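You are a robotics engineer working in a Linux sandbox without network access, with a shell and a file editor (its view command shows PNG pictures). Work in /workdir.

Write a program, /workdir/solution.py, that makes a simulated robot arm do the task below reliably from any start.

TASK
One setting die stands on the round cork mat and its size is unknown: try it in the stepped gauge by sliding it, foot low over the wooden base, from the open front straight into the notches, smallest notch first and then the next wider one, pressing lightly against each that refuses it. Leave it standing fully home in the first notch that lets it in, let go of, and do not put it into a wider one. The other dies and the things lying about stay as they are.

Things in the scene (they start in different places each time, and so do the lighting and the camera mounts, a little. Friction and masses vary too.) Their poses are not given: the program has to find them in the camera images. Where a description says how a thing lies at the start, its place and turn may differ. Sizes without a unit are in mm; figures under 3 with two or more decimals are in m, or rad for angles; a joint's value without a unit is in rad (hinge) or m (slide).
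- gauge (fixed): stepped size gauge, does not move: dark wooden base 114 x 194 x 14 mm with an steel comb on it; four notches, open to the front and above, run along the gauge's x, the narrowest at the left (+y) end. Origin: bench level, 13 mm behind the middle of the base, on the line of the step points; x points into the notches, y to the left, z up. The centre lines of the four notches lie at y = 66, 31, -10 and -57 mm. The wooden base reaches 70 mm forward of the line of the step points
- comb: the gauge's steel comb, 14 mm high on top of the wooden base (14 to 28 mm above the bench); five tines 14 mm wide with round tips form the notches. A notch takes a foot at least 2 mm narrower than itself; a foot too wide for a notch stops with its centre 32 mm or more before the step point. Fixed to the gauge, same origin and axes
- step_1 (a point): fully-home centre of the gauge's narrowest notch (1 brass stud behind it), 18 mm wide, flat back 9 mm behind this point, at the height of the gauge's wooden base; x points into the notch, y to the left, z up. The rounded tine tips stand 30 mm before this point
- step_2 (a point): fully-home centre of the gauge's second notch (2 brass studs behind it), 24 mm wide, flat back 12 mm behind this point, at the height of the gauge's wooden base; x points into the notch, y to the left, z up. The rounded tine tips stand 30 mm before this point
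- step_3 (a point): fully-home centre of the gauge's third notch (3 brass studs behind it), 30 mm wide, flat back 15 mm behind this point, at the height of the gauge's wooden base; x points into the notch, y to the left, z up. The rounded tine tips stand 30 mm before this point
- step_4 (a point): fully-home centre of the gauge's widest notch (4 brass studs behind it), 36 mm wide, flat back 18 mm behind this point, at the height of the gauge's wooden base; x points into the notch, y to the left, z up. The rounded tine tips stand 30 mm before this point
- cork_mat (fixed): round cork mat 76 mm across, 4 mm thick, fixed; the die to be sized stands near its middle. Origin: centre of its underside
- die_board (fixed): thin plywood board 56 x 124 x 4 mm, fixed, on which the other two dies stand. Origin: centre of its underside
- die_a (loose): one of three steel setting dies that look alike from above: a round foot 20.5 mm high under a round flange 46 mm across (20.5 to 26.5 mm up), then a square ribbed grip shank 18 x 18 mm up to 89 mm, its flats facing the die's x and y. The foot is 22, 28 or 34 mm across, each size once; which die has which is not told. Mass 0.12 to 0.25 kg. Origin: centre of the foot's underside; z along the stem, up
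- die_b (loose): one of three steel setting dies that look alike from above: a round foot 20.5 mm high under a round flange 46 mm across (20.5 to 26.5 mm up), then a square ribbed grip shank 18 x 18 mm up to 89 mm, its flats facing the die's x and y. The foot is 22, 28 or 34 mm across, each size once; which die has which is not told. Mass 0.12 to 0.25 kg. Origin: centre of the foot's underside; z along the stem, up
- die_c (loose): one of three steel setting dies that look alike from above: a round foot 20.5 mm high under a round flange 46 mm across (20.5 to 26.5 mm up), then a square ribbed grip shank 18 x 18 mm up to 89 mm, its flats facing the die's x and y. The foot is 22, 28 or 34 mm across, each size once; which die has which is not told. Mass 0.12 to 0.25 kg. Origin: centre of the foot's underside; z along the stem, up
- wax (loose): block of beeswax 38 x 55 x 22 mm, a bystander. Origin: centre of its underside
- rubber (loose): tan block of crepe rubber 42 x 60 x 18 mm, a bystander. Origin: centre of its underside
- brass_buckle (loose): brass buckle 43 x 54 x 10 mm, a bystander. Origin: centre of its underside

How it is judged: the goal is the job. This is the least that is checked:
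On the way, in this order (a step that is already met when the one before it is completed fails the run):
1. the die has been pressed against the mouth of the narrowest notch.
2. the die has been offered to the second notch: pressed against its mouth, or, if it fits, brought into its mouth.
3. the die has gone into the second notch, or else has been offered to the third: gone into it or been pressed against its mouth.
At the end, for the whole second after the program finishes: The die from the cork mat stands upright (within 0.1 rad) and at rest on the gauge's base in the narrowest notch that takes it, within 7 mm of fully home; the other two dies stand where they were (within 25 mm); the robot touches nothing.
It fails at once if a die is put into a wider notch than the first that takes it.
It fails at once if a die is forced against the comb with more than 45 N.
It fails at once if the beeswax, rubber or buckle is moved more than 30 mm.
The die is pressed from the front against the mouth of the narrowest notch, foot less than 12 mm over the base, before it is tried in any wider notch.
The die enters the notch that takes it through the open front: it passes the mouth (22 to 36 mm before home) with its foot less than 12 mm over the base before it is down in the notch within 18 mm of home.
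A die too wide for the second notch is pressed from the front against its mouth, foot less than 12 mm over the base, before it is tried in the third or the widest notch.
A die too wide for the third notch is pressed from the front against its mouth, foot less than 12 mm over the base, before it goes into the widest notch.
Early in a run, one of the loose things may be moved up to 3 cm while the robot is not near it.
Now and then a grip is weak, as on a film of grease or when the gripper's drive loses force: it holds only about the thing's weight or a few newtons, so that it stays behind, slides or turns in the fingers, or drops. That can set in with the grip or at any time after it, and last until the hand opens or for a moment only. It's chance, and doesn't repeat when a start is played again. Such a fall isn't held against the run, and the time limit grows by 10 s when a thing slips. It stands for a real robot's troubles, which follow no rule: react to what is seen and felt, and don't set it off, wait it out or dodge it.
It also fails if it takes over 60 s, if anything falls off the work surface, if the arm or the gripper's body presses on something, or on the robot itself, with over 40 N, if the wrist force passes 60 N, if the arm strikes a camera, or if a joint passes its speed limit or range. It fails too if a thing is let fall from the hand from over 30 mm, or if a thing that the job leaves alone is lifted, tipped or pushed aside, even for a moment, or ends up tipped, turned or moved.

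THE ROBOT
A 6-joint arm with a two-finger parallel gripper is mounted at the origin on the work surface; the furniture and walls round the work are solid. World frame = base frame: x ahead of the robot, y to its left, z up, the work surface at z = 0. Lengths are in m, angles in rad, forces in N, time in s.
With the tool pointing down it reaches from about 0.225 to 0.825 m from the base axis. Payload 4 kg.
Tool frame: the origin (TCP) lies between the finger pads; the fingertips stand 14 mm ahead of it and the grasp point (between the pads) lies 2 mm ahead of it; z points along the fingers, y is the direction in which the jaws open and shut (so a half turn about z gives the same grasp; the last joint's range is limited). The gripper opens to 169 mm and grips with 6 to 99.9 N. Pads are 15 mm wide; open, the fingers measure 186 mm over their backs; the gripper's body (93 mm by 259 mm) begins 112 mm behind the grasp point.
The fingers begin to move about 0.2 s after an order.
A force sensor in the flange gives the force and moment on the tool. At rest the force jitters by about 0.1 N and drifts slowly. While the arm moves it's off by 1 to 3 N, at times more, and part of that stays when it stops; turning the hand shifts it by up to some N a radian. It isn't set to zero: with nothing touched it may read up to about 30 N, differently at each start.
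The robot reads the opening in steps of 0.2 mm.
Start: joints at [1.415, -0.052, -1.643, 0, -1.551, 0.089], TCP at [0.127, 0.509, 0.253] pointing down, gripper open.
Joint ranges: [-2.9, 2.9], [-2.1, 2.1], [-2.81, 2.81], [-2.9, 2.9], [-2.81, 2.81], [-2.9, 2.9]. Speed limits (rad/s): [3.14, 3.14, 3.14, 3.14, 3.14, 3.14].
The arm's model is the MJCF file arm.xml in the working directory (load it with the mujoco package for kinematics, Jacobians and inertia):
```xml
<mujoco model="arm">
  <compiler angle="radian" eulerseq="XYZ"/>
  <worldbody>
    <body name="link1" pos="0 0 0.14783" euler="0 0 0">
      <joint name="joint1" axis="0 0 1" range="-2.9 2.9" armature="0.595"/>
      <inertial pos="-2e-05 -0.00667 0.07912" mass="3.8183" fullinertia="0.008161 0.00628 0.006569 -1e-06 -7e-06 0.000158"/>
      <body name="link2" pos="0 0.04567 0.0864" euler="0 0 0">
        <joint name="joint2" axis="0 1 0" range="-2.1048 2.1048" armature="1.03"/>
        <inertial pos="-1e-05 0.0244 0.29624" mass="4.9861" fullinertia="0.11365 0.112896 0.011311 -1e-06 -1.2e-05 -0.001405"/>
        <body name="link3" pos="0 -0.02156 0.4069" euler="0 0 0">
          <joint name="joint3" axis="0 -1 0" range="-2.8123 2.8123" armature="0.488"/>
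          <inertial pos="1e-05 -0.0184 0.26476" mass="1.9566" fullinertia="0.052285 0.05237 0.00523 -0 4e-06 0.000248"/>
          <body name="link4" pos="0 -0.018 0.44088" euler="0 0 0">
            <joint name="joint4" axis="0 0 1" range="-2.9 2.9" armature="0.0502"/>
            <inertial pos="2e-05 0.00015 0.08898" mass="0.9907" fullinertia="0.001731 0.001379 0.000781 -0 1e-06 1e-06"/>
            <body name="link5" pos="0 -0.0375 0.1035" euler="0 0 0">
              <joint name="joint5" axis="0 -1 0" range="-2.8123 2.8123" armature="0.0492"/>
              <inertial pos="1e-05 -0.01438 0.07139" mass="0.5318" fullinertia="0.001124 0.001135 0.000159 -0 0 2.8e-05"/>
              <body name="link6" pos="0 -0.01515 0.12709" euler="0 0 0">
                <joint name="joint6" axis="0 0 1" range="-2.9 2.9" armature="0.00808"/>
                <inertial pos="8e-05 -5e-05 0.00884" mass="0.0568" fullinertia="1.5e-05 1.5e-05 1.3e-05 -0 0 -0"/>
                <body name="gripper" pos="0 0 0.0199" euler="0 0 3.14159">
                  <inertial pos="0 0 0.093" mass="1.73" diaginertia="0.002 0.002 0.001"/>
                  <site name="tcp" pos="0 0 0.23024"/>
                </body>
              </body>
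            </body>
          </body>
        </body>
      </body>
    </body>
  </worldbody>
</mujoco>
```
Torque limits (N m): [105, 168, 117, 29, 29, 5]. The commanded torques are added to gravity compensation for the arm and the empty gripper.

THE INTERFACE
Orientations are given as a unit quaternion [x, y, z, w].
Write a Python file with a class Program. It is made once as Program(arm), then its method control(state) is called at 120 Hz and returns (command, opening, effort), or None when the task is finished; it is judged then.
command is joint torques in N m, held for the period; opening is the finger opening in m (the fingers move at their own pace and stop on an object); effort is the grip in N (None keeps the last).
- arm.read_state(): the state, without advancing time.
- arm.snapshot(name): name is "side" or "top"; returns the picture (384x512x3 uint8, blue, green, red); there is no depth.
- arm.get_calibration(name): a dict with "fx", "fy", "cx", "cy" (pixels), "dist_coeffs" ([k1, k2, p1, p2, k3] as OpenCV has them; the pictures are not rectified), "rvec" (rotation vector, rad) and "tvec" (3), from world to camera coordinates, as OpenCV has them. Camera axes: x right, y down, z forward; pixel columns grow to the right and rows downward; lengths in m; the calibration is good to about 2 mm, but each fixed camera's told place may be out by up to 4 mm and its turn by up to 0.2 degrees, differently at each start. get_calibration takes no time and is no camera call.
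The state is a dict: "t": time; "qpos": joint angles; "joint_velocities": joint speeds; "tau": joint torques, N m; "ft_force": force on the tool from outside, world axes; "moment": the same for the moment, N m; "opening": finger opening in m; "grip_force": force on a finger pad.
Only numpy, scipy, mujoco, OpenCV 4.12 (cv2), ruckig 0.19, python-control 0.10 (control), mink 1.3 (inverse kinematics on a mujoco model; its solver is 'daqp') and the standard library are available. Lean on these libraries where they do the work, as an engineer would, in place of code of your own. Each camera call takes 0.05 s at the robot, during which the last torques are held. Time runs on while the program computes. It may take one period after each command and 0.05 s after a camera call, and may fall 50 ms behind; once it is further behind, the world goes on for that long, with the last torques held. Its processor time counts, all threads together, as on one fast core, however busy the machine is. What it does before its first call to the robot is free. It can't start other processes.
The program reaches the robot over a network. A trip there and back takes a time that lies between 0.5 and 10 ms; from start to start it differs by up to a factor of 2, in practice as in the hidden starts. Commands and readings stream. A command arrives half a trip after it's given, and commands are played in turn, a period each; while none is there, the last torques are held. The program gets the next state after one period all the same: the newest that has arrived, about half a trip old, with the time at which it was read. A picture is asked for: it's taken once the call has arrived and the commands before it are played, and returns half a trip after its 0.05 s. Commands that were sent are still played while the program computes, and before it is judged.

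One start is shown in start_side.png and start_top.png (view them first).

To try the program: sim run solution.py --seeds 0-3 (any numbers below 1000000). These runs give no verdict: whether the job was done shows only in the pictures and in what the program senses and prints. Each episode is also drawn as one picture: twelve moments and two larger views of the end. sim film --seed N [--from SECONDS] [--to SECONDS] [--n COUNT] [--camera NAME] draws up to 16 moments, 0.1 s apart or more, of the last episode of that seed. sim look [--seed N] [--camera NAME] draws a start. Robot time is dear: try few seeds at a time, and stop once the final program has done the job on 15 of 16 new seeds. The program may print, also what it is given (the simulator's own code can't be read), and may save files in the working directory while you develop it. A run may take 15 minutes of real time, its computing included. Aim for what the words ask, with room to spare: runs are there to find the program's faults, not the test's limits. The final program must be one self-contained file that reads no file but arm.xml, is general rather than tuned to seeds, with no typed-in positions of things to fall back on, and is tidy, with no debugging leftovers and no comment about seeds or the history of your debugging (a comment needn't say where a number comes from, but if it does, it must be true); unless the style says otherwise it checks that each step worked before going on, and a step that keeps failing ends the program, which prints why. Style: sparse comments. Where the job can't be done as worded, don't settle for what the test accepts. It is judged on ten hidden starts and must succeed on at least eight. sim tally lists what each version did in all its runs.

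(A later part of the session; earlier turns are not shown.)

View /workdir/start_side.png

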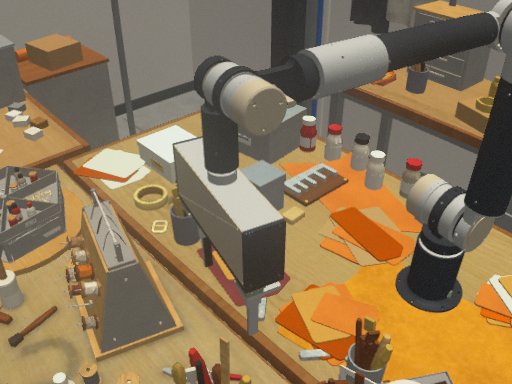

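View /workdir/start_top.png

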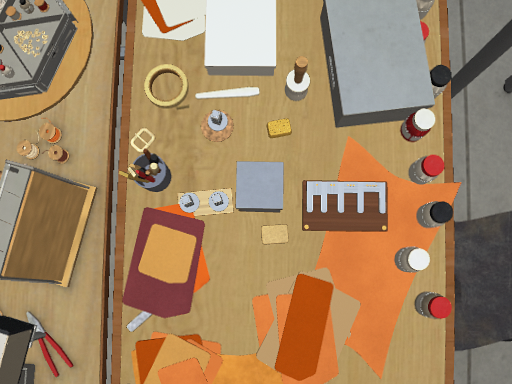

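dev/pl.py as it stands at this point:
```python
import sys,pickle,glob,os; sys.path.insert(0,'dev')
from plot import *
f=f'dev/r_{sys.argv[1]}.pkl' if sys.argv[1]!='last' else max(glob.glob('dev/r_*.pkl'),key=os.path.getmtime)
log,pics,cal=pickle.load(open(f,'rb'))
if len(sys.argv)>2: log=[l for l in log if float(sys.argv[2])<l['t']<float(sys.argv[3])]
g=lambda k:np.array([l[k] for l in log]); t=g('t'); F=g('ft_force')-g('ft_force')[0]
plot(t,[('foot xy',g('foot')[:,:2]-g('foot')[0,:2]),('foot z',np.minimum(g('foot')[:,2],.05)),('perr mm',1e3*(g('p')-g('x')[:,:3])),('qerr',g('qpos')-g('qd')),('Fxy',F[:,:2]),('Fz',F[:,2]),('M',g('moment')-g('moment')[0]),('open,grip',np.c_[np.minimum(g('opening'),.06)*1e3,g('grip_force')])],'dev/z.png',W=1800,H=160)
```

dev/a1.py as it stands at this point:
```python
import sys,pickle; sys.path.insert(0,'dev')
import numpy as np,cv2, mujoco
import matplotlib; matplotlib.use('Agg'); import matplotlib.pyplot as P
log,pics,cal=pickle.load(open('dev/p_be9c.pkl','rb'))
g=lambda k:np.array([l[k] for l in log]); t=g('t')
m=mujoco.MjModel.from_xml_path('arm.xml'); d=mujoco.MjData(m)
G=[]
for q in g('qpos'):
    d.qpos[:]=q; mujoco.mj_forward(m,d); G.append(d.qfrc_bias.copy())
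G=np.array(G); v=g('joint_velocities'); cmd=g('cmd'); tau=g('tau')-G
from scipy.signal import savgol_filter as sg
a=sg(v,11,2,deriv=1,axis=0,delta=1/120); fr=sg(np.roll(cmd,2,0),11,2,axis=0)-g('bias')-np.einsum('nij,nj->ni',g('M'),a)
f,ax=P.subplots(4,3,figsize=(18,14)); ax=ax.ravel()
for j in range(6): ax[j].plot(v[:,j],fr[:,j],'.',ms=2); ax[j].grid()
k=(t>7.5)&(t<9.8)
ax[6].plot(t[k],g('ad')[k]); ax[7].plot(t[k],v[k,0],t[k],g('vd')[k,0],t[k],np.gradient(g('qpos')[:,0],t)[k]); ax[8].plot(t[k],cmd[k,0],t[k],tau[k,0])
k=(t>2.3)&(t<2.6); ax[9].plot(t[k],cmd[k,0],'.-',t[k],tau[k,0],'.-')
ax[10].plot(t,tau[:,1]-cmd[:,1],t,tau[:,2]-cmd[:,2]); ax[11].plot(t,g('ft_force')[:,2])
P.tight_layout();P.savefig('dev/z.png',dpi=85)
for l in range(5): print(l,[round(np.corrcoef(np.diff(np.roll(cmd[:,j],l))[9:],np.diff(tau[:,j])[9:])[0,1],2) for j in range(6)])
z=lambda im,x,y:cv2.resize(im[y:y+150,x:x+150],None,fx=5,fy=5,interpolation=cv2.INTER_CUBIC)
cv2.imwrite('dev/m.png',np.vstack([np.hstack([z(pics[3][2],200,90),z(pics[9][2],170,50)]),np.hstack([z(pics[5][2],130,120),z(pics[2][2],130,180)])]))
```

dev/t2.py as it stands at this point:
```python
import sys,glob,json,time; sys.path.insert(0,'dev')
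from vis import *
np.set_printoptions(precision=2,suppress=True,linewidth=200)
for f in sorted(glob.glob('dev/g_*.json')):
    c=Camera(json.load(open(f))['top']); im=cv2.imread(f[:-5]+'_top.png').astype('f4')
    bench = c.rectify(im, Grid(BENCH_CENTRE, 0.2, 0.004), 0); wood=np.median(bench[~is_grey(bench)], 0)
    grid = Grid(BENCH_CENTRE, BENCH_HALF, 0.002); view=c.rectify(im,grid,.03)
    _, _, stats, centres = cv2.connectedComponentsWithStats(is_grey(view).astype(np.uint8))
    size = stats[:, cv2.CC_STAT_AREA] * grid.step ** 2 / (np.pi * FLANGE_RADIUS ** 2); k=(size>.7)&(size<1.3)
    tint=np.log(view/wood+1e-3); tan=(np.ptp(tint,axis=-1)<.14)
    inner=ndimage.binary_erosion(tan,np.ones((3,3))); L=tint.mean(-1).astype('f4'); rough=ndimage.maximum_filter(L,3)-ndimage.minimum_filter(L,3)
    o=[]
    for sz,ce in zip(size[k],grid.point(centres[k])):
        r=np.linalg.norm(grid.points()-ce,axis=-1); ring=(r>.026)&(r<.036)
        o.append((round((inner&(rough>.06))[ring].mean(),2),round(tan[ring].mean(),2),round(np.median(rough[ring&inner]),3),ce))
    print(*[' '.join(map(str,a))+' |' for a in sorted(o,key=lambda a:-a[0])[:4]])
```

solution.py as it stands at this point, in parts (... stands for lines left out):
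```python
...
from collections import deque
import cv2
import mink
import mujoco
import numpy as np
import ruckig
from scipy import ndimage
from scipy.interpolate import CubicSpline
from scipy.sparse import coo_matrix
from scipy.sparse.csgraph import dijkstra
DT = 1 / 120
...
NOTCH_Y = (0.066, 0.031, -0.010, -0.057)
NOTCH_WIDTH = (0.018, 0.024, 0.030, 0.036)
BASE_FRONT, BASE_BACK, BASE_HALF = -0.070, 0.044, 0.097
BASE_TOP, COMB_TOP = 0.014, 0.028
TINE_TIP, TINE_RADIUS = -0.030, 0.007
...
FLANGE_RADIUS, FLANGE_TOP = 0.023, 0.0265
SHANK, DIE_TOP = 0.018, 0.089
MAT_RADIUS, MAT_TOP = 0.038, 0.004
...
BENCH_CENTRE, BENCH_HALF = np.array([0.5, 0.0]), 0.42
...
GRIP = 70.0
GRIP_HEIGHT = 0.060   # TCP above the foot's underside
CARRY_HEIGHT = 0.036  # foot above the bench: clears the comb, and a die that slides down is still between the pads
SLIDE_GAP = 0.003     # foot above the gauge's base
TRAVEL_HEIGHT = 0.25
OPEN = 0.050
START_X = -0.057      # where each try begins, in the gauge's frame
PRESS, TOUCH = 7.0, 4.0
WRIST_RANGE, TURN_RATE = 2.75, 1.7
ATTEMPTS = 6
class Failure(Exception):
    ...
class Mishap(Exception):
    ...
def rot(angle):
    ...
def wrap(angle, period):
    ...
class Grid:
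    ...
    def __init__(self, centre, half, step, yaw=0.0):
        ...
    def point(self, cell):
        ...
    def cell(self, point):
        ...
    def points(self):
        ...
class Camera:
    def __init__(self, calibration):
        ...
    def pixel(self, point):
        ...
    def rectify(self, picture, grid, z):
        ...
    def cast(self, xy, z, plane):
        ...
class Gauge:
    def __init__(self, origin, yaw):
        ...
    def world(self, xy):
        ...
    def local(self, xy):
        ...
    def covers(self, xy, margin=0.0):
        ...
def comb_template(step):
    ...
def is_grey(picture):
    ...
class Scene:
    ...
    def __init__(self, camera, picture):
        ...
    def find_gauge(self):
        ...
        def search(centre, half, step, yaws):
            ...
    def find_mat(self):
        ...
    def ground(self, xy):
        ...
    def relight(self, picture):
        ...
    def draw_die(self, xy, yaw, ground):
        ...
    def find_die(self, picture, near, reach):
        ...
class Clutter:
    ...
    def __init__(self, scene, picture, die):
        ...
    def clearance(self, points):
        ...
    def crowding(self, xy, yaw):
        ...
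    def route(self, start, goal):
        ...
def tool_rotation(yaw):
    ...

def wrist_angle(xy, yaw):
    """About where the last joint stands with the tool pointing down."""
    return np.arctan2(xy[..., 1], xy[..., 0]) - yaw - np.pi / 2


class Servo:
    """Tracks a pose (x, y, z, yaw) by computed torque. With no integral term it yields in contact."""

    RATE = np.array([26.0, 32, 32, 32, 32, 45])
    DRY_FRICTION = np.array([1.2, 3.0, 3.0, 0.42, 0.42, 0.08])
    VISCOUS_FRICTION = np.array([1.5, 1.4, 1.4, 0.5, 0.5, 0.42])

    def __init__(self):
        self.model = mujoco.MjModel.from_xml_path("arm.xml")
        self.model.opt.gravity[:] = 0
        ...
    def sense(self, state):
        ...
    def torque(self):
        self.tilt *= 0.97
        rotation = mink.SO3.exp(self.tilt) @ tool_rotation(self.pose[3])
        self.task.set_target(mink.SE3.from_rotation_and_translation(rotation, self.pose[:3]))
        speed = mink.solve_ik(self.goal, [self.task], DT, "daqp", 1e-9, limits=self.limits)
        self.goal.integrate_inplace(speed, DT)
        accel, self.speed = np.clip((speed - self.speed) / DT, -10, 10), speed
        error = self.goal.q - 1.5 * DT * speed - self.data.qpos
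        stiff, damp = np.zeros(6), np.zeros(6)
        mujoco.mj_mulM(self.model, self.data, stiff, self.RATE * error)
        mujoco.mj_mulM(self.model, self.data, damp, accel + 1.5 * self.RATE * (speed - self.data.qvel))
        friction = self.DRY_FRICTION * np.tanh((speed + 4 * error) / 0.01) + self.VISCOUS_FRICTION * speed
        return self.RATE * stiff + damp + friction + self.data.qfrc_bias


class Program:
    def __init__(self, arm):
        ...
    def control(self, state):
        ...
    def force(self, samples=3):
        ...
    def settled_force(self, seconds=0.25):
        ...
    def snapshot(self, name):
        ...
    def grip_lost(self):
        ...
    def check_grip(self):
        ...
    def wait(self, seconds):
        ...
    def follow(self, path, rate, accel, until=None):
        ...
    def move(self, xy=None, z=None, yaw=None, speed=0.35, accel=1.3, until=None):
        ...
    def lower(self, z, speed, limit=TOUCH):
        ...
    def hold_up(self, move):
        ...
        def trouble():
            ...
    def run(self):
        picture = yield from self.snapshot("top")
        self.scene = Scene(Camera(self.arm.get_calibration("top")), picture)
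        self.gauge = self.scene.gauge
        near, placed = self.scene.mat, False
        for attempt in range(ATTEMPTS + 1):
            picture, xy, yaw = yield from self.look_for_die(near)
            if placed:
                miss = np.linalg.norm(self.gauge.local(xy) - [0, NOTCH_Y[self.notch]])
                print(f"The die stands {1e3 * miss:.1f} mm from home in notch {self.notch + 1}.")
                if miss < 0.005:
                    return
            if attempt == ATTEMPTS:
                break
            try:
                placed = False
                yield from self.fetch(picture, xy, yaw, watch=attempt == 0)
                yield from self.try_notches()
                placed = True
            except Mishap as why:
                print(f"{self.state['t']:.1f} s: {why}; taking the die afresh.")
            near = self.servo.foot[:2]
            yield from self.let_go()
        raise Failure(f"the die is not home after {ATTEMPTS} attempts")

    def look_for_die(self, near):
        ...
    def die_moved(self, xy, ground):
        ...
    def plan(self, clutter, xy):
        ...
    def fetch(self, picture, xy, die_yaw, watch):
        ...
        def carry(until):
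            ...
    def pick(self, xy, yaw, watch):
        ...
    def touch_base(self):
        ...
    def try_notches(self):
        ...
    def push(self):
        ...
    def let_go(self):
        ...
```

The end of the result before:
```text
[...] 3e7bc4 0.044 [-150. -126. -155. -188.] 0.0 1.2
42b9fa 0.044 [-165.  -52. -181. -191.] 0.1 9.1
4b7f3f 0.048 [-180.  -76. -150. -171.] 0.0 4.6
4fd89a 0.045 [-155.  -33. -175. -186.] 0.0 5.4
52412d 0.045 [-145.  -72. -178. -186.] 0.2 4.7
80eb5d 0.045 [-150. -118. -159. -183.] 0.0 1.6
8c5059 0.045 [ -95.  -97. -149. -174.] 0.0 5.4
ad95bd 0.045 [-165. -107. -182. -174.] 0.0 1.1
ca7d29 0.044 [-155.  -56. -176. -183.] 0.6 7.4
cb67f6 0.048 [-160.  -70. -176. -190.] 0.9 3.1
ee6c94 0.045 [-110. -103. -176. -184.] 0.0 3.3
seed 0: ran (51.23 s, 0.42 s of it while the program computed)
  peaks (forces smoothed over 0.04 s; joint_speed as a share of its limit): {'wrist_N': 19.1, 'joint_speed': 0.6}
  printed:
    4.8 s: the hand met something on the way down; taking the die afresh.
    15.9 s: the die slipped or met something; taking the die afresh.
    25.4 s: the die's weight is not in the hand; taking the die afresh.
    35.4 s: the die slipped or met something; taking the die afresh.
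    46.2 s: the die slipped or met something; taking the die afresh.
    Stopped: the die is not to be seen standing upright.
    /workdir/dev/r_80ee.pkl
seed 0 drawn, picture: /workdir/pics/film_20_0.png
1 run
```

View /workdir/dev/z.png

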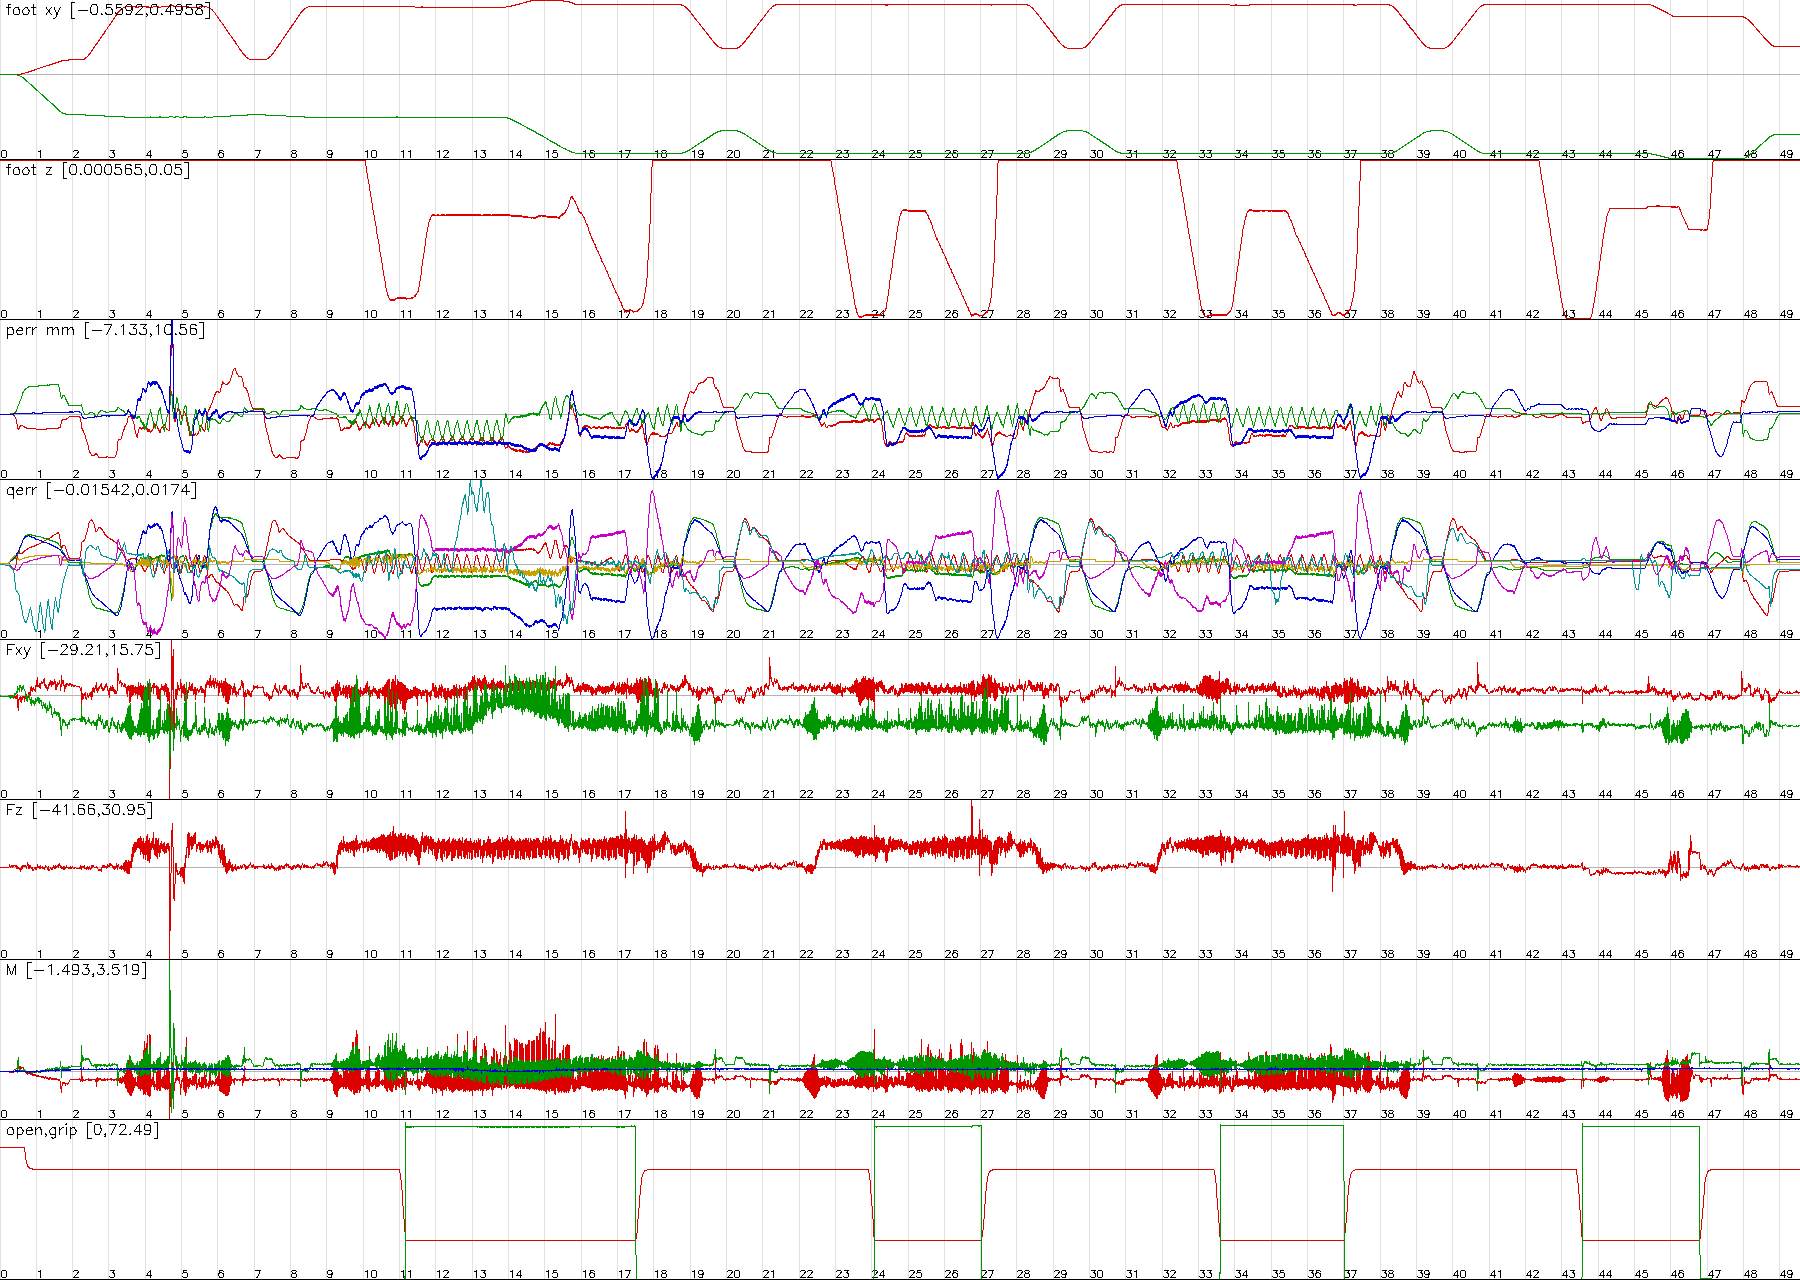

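```bash
cd /workdir; cat > dev/a2.py <<'E'
import pickle,numpy as np
import matplotlib; matplotlib.use('Agg'); import matplotlib.pyplot as P
f,ax=P.subplots(6,3,figsize=(20,14))
log,pics,cal=pickle.load(open('dev/p_be9c.pkl','rb'))
g=lambda k:np.array([l[k] for l in log]); t=g('t'); v=g('joint_velocities'); q=g('qpos')
I=np.cumsum(np.r_[np.zeros((1,6)),(v[1:]+v[:-1])/2*np.diff(t)[:,None]],0)
for j in range(6): ax[j,0].plot(t,q[:,j]-q[0,j]-I[:,j]); ax[j,0].grid()
log,pics,cal=pickle.load(open('dev/r_80ee.pkl','rb'))
t=g('t'); v=g('joint_velocities'); q=g('qpos'); k=(t>3.3)&(t<3.9)
for j in range(6):
    ax[j,1].plot(t[k],v[k,j],'.-',t[k],np.gradient(q[:,j],t)[k]); ax[j,2].plot(t[k],g('cmd')[k,j],'.-',t[k],(g('tau')-g('tau')[k][0]+g('cmd')[k][0])[k,j])
P.tight_layout();P.savefig('dev/z.png',dpi=85)
E
python dev/a2.py
```

View /workdir/dev/z.png

View /workdir/pics/film_20_0.png

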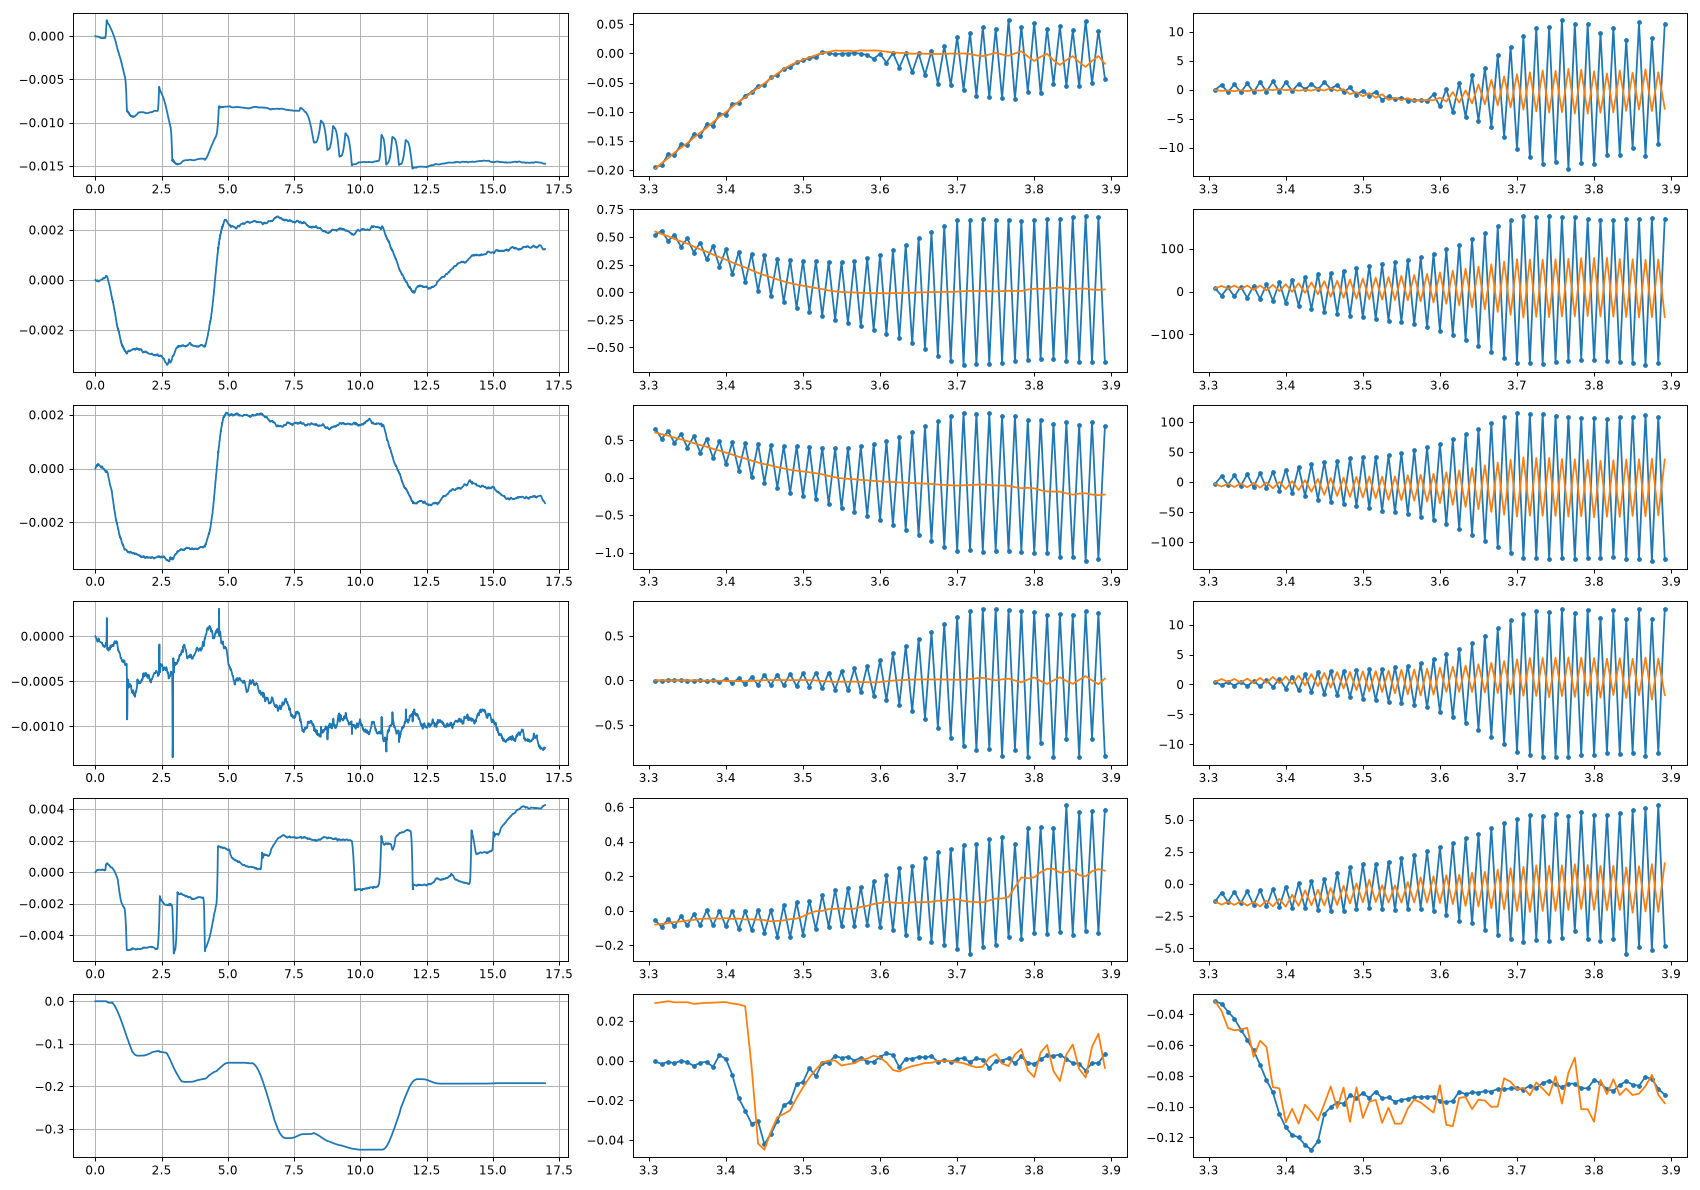

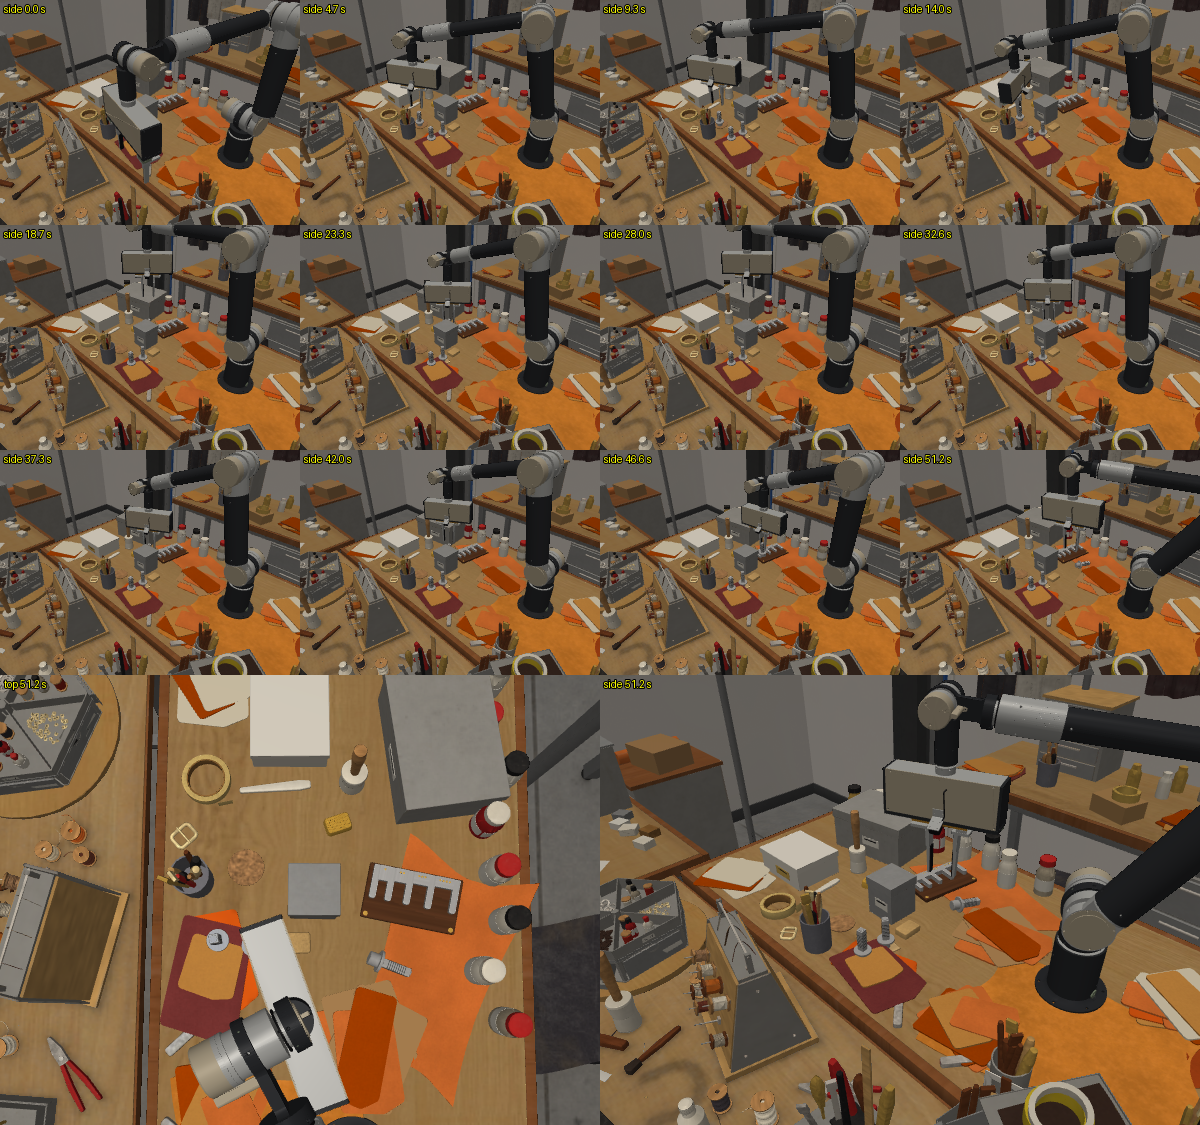

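```bash
cd /workdir; cat > dev/local.py <<'E'
"""Rough stand-in for the robot: dynamics only, vision from a stored picture plus ground truth."""
import sys,glob,json,re,pickle,io,contextlib; sys.path.insert(0,'.')
import numpy as np, mujoco, cv2, solution as S
from scipy.spatial.transform import Rotation as Rot
cv2.setNumThreads(1)
def episode(seed,slip=None,save=False,verbose=True):
    rng=np.random.default_rng(seed); fs=sorted(glob.glob('dev/g_*.json')); f=fs[seed%len(fs)]
    cal=json.load(open(f)); pics={c:cv2.imread(f[:-5]+f'_{c}.png') for c in('top','side')}
    sc=S.Scene(S.Camera(cal['top']),pics['top']); bias=rng.uniform(-.005,.005,2)
    go=sc.gauge.origin+bias; gy=sc.gauge.yaw+rng.normal()*.004; dxy=sc.mat+bias; size=seed%3; r=(.011,.014,.017)[size]
    mass=(.13,.18,.24)[size]; mu=rng.uniform(.25,.6)
    x=open('arm.xml').read(); fr=np.array([1.6,4,4.1,.6,.57,.1])*rng.uniform(.75,1.25); vis=[1.8,1.5,1.5,.6,.6,.46]
    for i in range(6):
        x=re.sub(rf'<joint name="joint{i+1}" axis="([^"]*)" (range="[^"]*") (armature="[^"]*")/>',
          rf'<joint name="joint{i+1}" axis="\1" \2 \3 frictionloss="{fr[i]}" damping="{vis[i]}" solreffriction="0.003 1" solimpfriction="0.99 0.999 0.001"/><joint name="b{i+1}" axis="\1" range="-0.0015 0.0015" armature="0.0005" solreflimit="0.006 0.6"/>',x)
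    fing=''.join(f'<body name="f{k}" gravcomp="1" pos="0 0 0.23024"><joint name="f{k}" type="slide" axis="0 {s} 0" range="0 .085" damping="60" armature="1"/><inertial pos="0 0 0" mass=".01" diaginertia="1e-5 1e-5 1e-5"/><geom name="p{k}" type="box" size=".0075 .004 .035" pos="0 {s*.004} -.021" priority="2" friction="0.9 .005" condim="3" solref="0.004 1" solimp=".98 .999 .001"/></body>' for k,s in((0,1),(1,-1)))
    x=x.replace('<site name="tcp" pos="0 0 0.23024"/>','<site name="tcp" pos="0 0 0.23024"/><site name="ft"/>'+fing)
    comb=''
    for ty in [c+w/2+.007 for c,w in zip(S.NOTCH_Y,S.NOTCH_WIDTH)]+[-.082]:
        comb+=f'<geom name="c{ty}" type="cylinder" size=".007 .007" pos="-.023 {ty} .021"/><geom name="cc{ty}" type="box" size=".033 .007 .007" pos=".01 {ty} .021"/>'
    for c,w in zip(S.NOTCH_Y,S.NOTCH_WIDTH): comb+=f'<geom name="cb{c}" type="box" size="{(.043-w/2)/2} {w/2} .007" pos="{(.043+w/2)/2} {c} .021"/>'
    w=f'''<geom type="plane" size="2 2 1"/><geom type="cylinder" size=".038 .002" pos="{dxy[0]} {dxy[1]} .002"/><geom type="box" size=".05 .05 .06" pos="{.517+bias[0]} {.083+bias[1]} .06"/>
    <body pos="{go[0]} {go[1]} 0" euler="0 0 {gy}"><geom type="box" size=".057 .097 .007" pos="-.013 0 .007"/>{comb}</body>
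    <body name="die" pos="{dxy[0]} {dxy[1]} .004" euler="0 0 {rng.uniform(0,3)}"><freejoint/><inertial pos="0 0 {(.039,.036,.033)[size]}" mass="{mass}" diaginertia="{mass*7e-4} {mass*7e-4} {mass*1.3e-4}"/>
    <geom type="cylinder" size="{r} .01025" pos="0 0 .01025"/><geom type="cylinder" size=".023 .003" pos="0 0 .0235"/><geom type="box" size=".009 .009 .03125" pos="0 0 .05775"/></body></worldbody>
    <equality><joint joint1="f0" joint2="f1" solref="0.003 1" solimp=".99 .999 .001"/></equality><contact><exclude body1="f0" body2="f1"/></contact><sensor><force site="ft"/></sensor>'''
    x=x.replace('</worldbody>',w).replace('<worldbody>',f'<option timestep="{1/960}" integrator="implicitfast" cone="elliptic" impratio="10" noslip_iterations="2"><flag multiccd="enable"/></option><default><geom friction="{mu}" solref="0.005 1"/></default><worldbody>')
    m=mujoco.MjModel.from_xml_string(x); d=mujoco.MjData(m); am=mujoco.MjModel.from_xml_path('arm.xml'); ad=mujoco.MjData(am)
    d.qpos[0:12:2]=[1.415,-.052,-1.643,0,-1.551,.089]; d.qpos[12:14]=.0845; mujoco.mj_forward(m,d)
    pads=[m.geom('p0').id,m.geom('p1').id]; die=m.body('die').id; delay=int(rng.integers(1,9)); 
    z=dict(q=[(np.zeros(6),.169,70)]*delay,og=[.169]*190,noise=np.zeros(3),tg=None,weak=False,done=False,gf=0,peak=0,last=None,ft=np.zeros(3),maxn=0); off=rng.normal(size=3)*8
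    def tick(cmd):
        z['last']=cmd; ad.qpos[:]=d.qpos[0:12:2]+d.qpos[1:12:2]; mujoco.mj_forward(am,ad); z['ft']=np.zeros(3)
        op=d.qpos[12]+d.qpos[13]
        if z['tg'] is None and z['gf']>30: z['tg']=d.time
        if slip and z['tg'] is not None and not z['done']:
            kind,t0,dur,hold=slip; t=d.time-z['tg']; z['weak']=t>=t0
            if t>t0+dur or (z['weak'] and cmd[1]>.02 and op>.022): z['weak']=False; z['done']=True
        eff=cmd[2]; m.geom_friction[pads,0]=.9
        if z['weak']:
            if slip[0]=='grease': m.geom_friction[pads,0]=slip[3]*mass*9.81/2/eff
            else: eff=slip[3]*mass*9.81/2/.9
        for _ in range(8):
            z['q'].append(cmd); c=z['q'].pop(0); z['og'].append(cmd[1]); o=z['og'].pop(0)
            d.qfrc_applied[0:12:2]=np.clip(c[0],-np.array([105,168,117,29,29,5]),[105,168,117,29,29,5])+ad.qfrc_bias
            v=np.clip(20*(o/2-d.qpos[12]),-.12,.12) if o>0 else -.12
            d.qfrc_applied[12:14]=np.clip(60*v+600*(v-d.qvel[12]),-eff,eff if o==0 else 70); mujoco.mj_step(m,d)
        z['ft']=-d.site('ft').xmat.reshape(3,3)@d.sensordata[:3]; gf=0; cf=0; f6=np.zeros(6)
        for i in range(d.ncon):
            mujoco.mj_contactForce(m,d,i,f6)
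            if pads[0] in d.contact[i].geom: gf+=f6[0]
            if any(m.geom(g).name.startswith('c') for g in d.contact[i].geom): cf+=f6[0]
        z['gf']=gf; z['cf']=.8*z.get('cf',0)+.2*cf; z['peak']=max(z['peak'],z['cf'])
        z['noise']=.6*z['noise']+.8*rng.normal(size=3)*(.1+.45*min(1,np.abs(d.qvel[0:12:2]).max()/.02))
        l=(d.xpos[die,:2]-go)@S.rot(gy)
        if l[0]>-.02 and l[0]<.02 and d.xpos[die,2]<.026 and abs(l[1])<.08: z['maxn']=max(z['maxn'],np.argmin(abs(np.array(S.NOTCH_Y)-l[1])))
    def state(): return dict(t=d.time,qpos=d.qpos[0:12:2]+d.qpos[1:12:2],joint_velocities=d.qvel[0:12:2]+rng.normal(size=6)*.002,ft_force=z['ft']+off+z['noise'],moment=np.zeros(3),opening=round((d.qpos[12]+d.qpos[13])/2e-4)*2e-4,grip_force=z['gf'])
    class Arm:
        def get_calibration(s,n): return cal[n]
        def snapshot(s,n):
            for _ in range(7 if n=='side' else 14): tick(z['last'])
            return pics[n]
    def find(s,picture,near,reach):
        R=d.xmat[die].reshape(3,3); p=d.xpos[die,:2]-bias+rng.normal(size=2)*5e-4
        if R[2,2]<.98 or abs(p-near).max()>reach+.005: return None
        return p,(np.arctan2(R[1,0],R[0,0])+rng.normal()*.06)%(np.pi/2)
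    orig=S.Scene.find_die; S.Scene.find_die=find
    s0=S.Scene.relight; S.Scene.relight=lambda s,p:s.background
    P=S.Program(Arm()); log=[]
    for _ in range(30): tick((np.zeros(6),.169,70))
    out=io.StringIO()
    with contextlib.redirect_stdout(out):
        while d.time<75:
            st=state(); o=P.control(st)
            if o is None: break
            if save: log.append(dict(st,cmd=o[0],x=P.servo.pose.copy(),p=P.servo.tcp,foot=P.servo.foot,qd=P.servo.goal.q.copy(),moment=d.xmat[die].reshape(3,3)[:,2]*[1,1,0]))
            tick(o)
    S.Scene.find_die=orig; S.Scene.relight=s0
    l=(d.xpos[die,:2]-go)@S.rot(gy)-[0,S.NOTCH_Y[size+1]]; up=d.xmat[die][8]
    ok=np.linalg.norm(l)<.007 and up>.995 and z['maxn']==size+1 and d.time<(70 if slip else 60)
    if save: pickle.dump((log,[],cal),open('dev/r_loc.pkl','wb'))
    txt=out.getvalue()
    if not verbose: txt=' | '.join(t.replace('; taking the die afresh','') for t in txt.splitlines() if 'afresh' in t or 'Stopped' in t)
    return ok,f"{seed} {slip} {'OK ' if ok else 'BAD'} t={d.time:.1f} size={size} miss={np.round(l*1e3,1)} up={up:.2f} comb={z['peak']:.0f} {txt}"
if __name__=='__main__':
    print(episode(int(sys.argv[1]),eval(sys.argv[2]) if len(sys.argv)>2 else None,True)[1])
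E
time python dev/local.py 1; python - <<'E'
s=open('/workdir/solution.py').read()
s=s.replace("    RATE = np.array([26.0, 32, 32, 32, 32, 45])\n","    # Damping is bounded by the bare motors' inertia, as the gears have play.\n    STIFFNESS = np.array([900.0, 2500, 1500, 150, 150, 15])\n    DAMPING = np.array([48.0, 85, 42, 4.2, 4.2, 0.35])\n")
a=s.index("        stiff, damp = np.zeros(6)"); b=s.index("class Program")
s=s[:a]+'''        inertial = np.zeros(6)
        mujoco.mj_mulM(self.model, self.data, inertial, accel)
        friction = self.DRY_FRICTION * np.tanh((speed + 4 * error) / 0.01) + self.VISCOUS_FRICTION * speed
        feedback = self.STIFFNESS * error + self.DAMPING * (speed - self.data.qvel)
        return feedback + inertial + friction + self.data.qfrc_bias


'''+s[b:]
s=s.replace("by computed torque.","by joint PD with feedforward.")
open('/workdir/solution.py','w').write(s)
E
python dev/local.py 1; python dev/pl.py loc
```

View /workdir/dev/z.png

```text
1 None OK  t=29.9 size=1 miss=[-0.5  0.7] up=1.00 comb=19 17.6 s: notch 1 refuses the die 37.7 mm before home, -2.2 mm aside.
22.2 s: notch 2 refuses the die 33.2 mm before home, -2.3 mm aside.
26.6 s: notch 3 takes the die.
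The die stands 0.9 mm from home in notch 3.

1 None OK  t=30.3 size=1 miss=[-0.3  0.6] up=1.00 comb=15 17.7 s: notch 1 refuses the die 37.7 mm before home, -3.0 mm aside.
22.4 s: notch 2 refuses the die 33.3 mm before home, -3.0 mm aside.
26.9 s: notch 3 takes the die.
The die stands 0.1 mm from home in notch 3.


real	0m3.052s
user	0m3.527s
sys	0m0.098s
```

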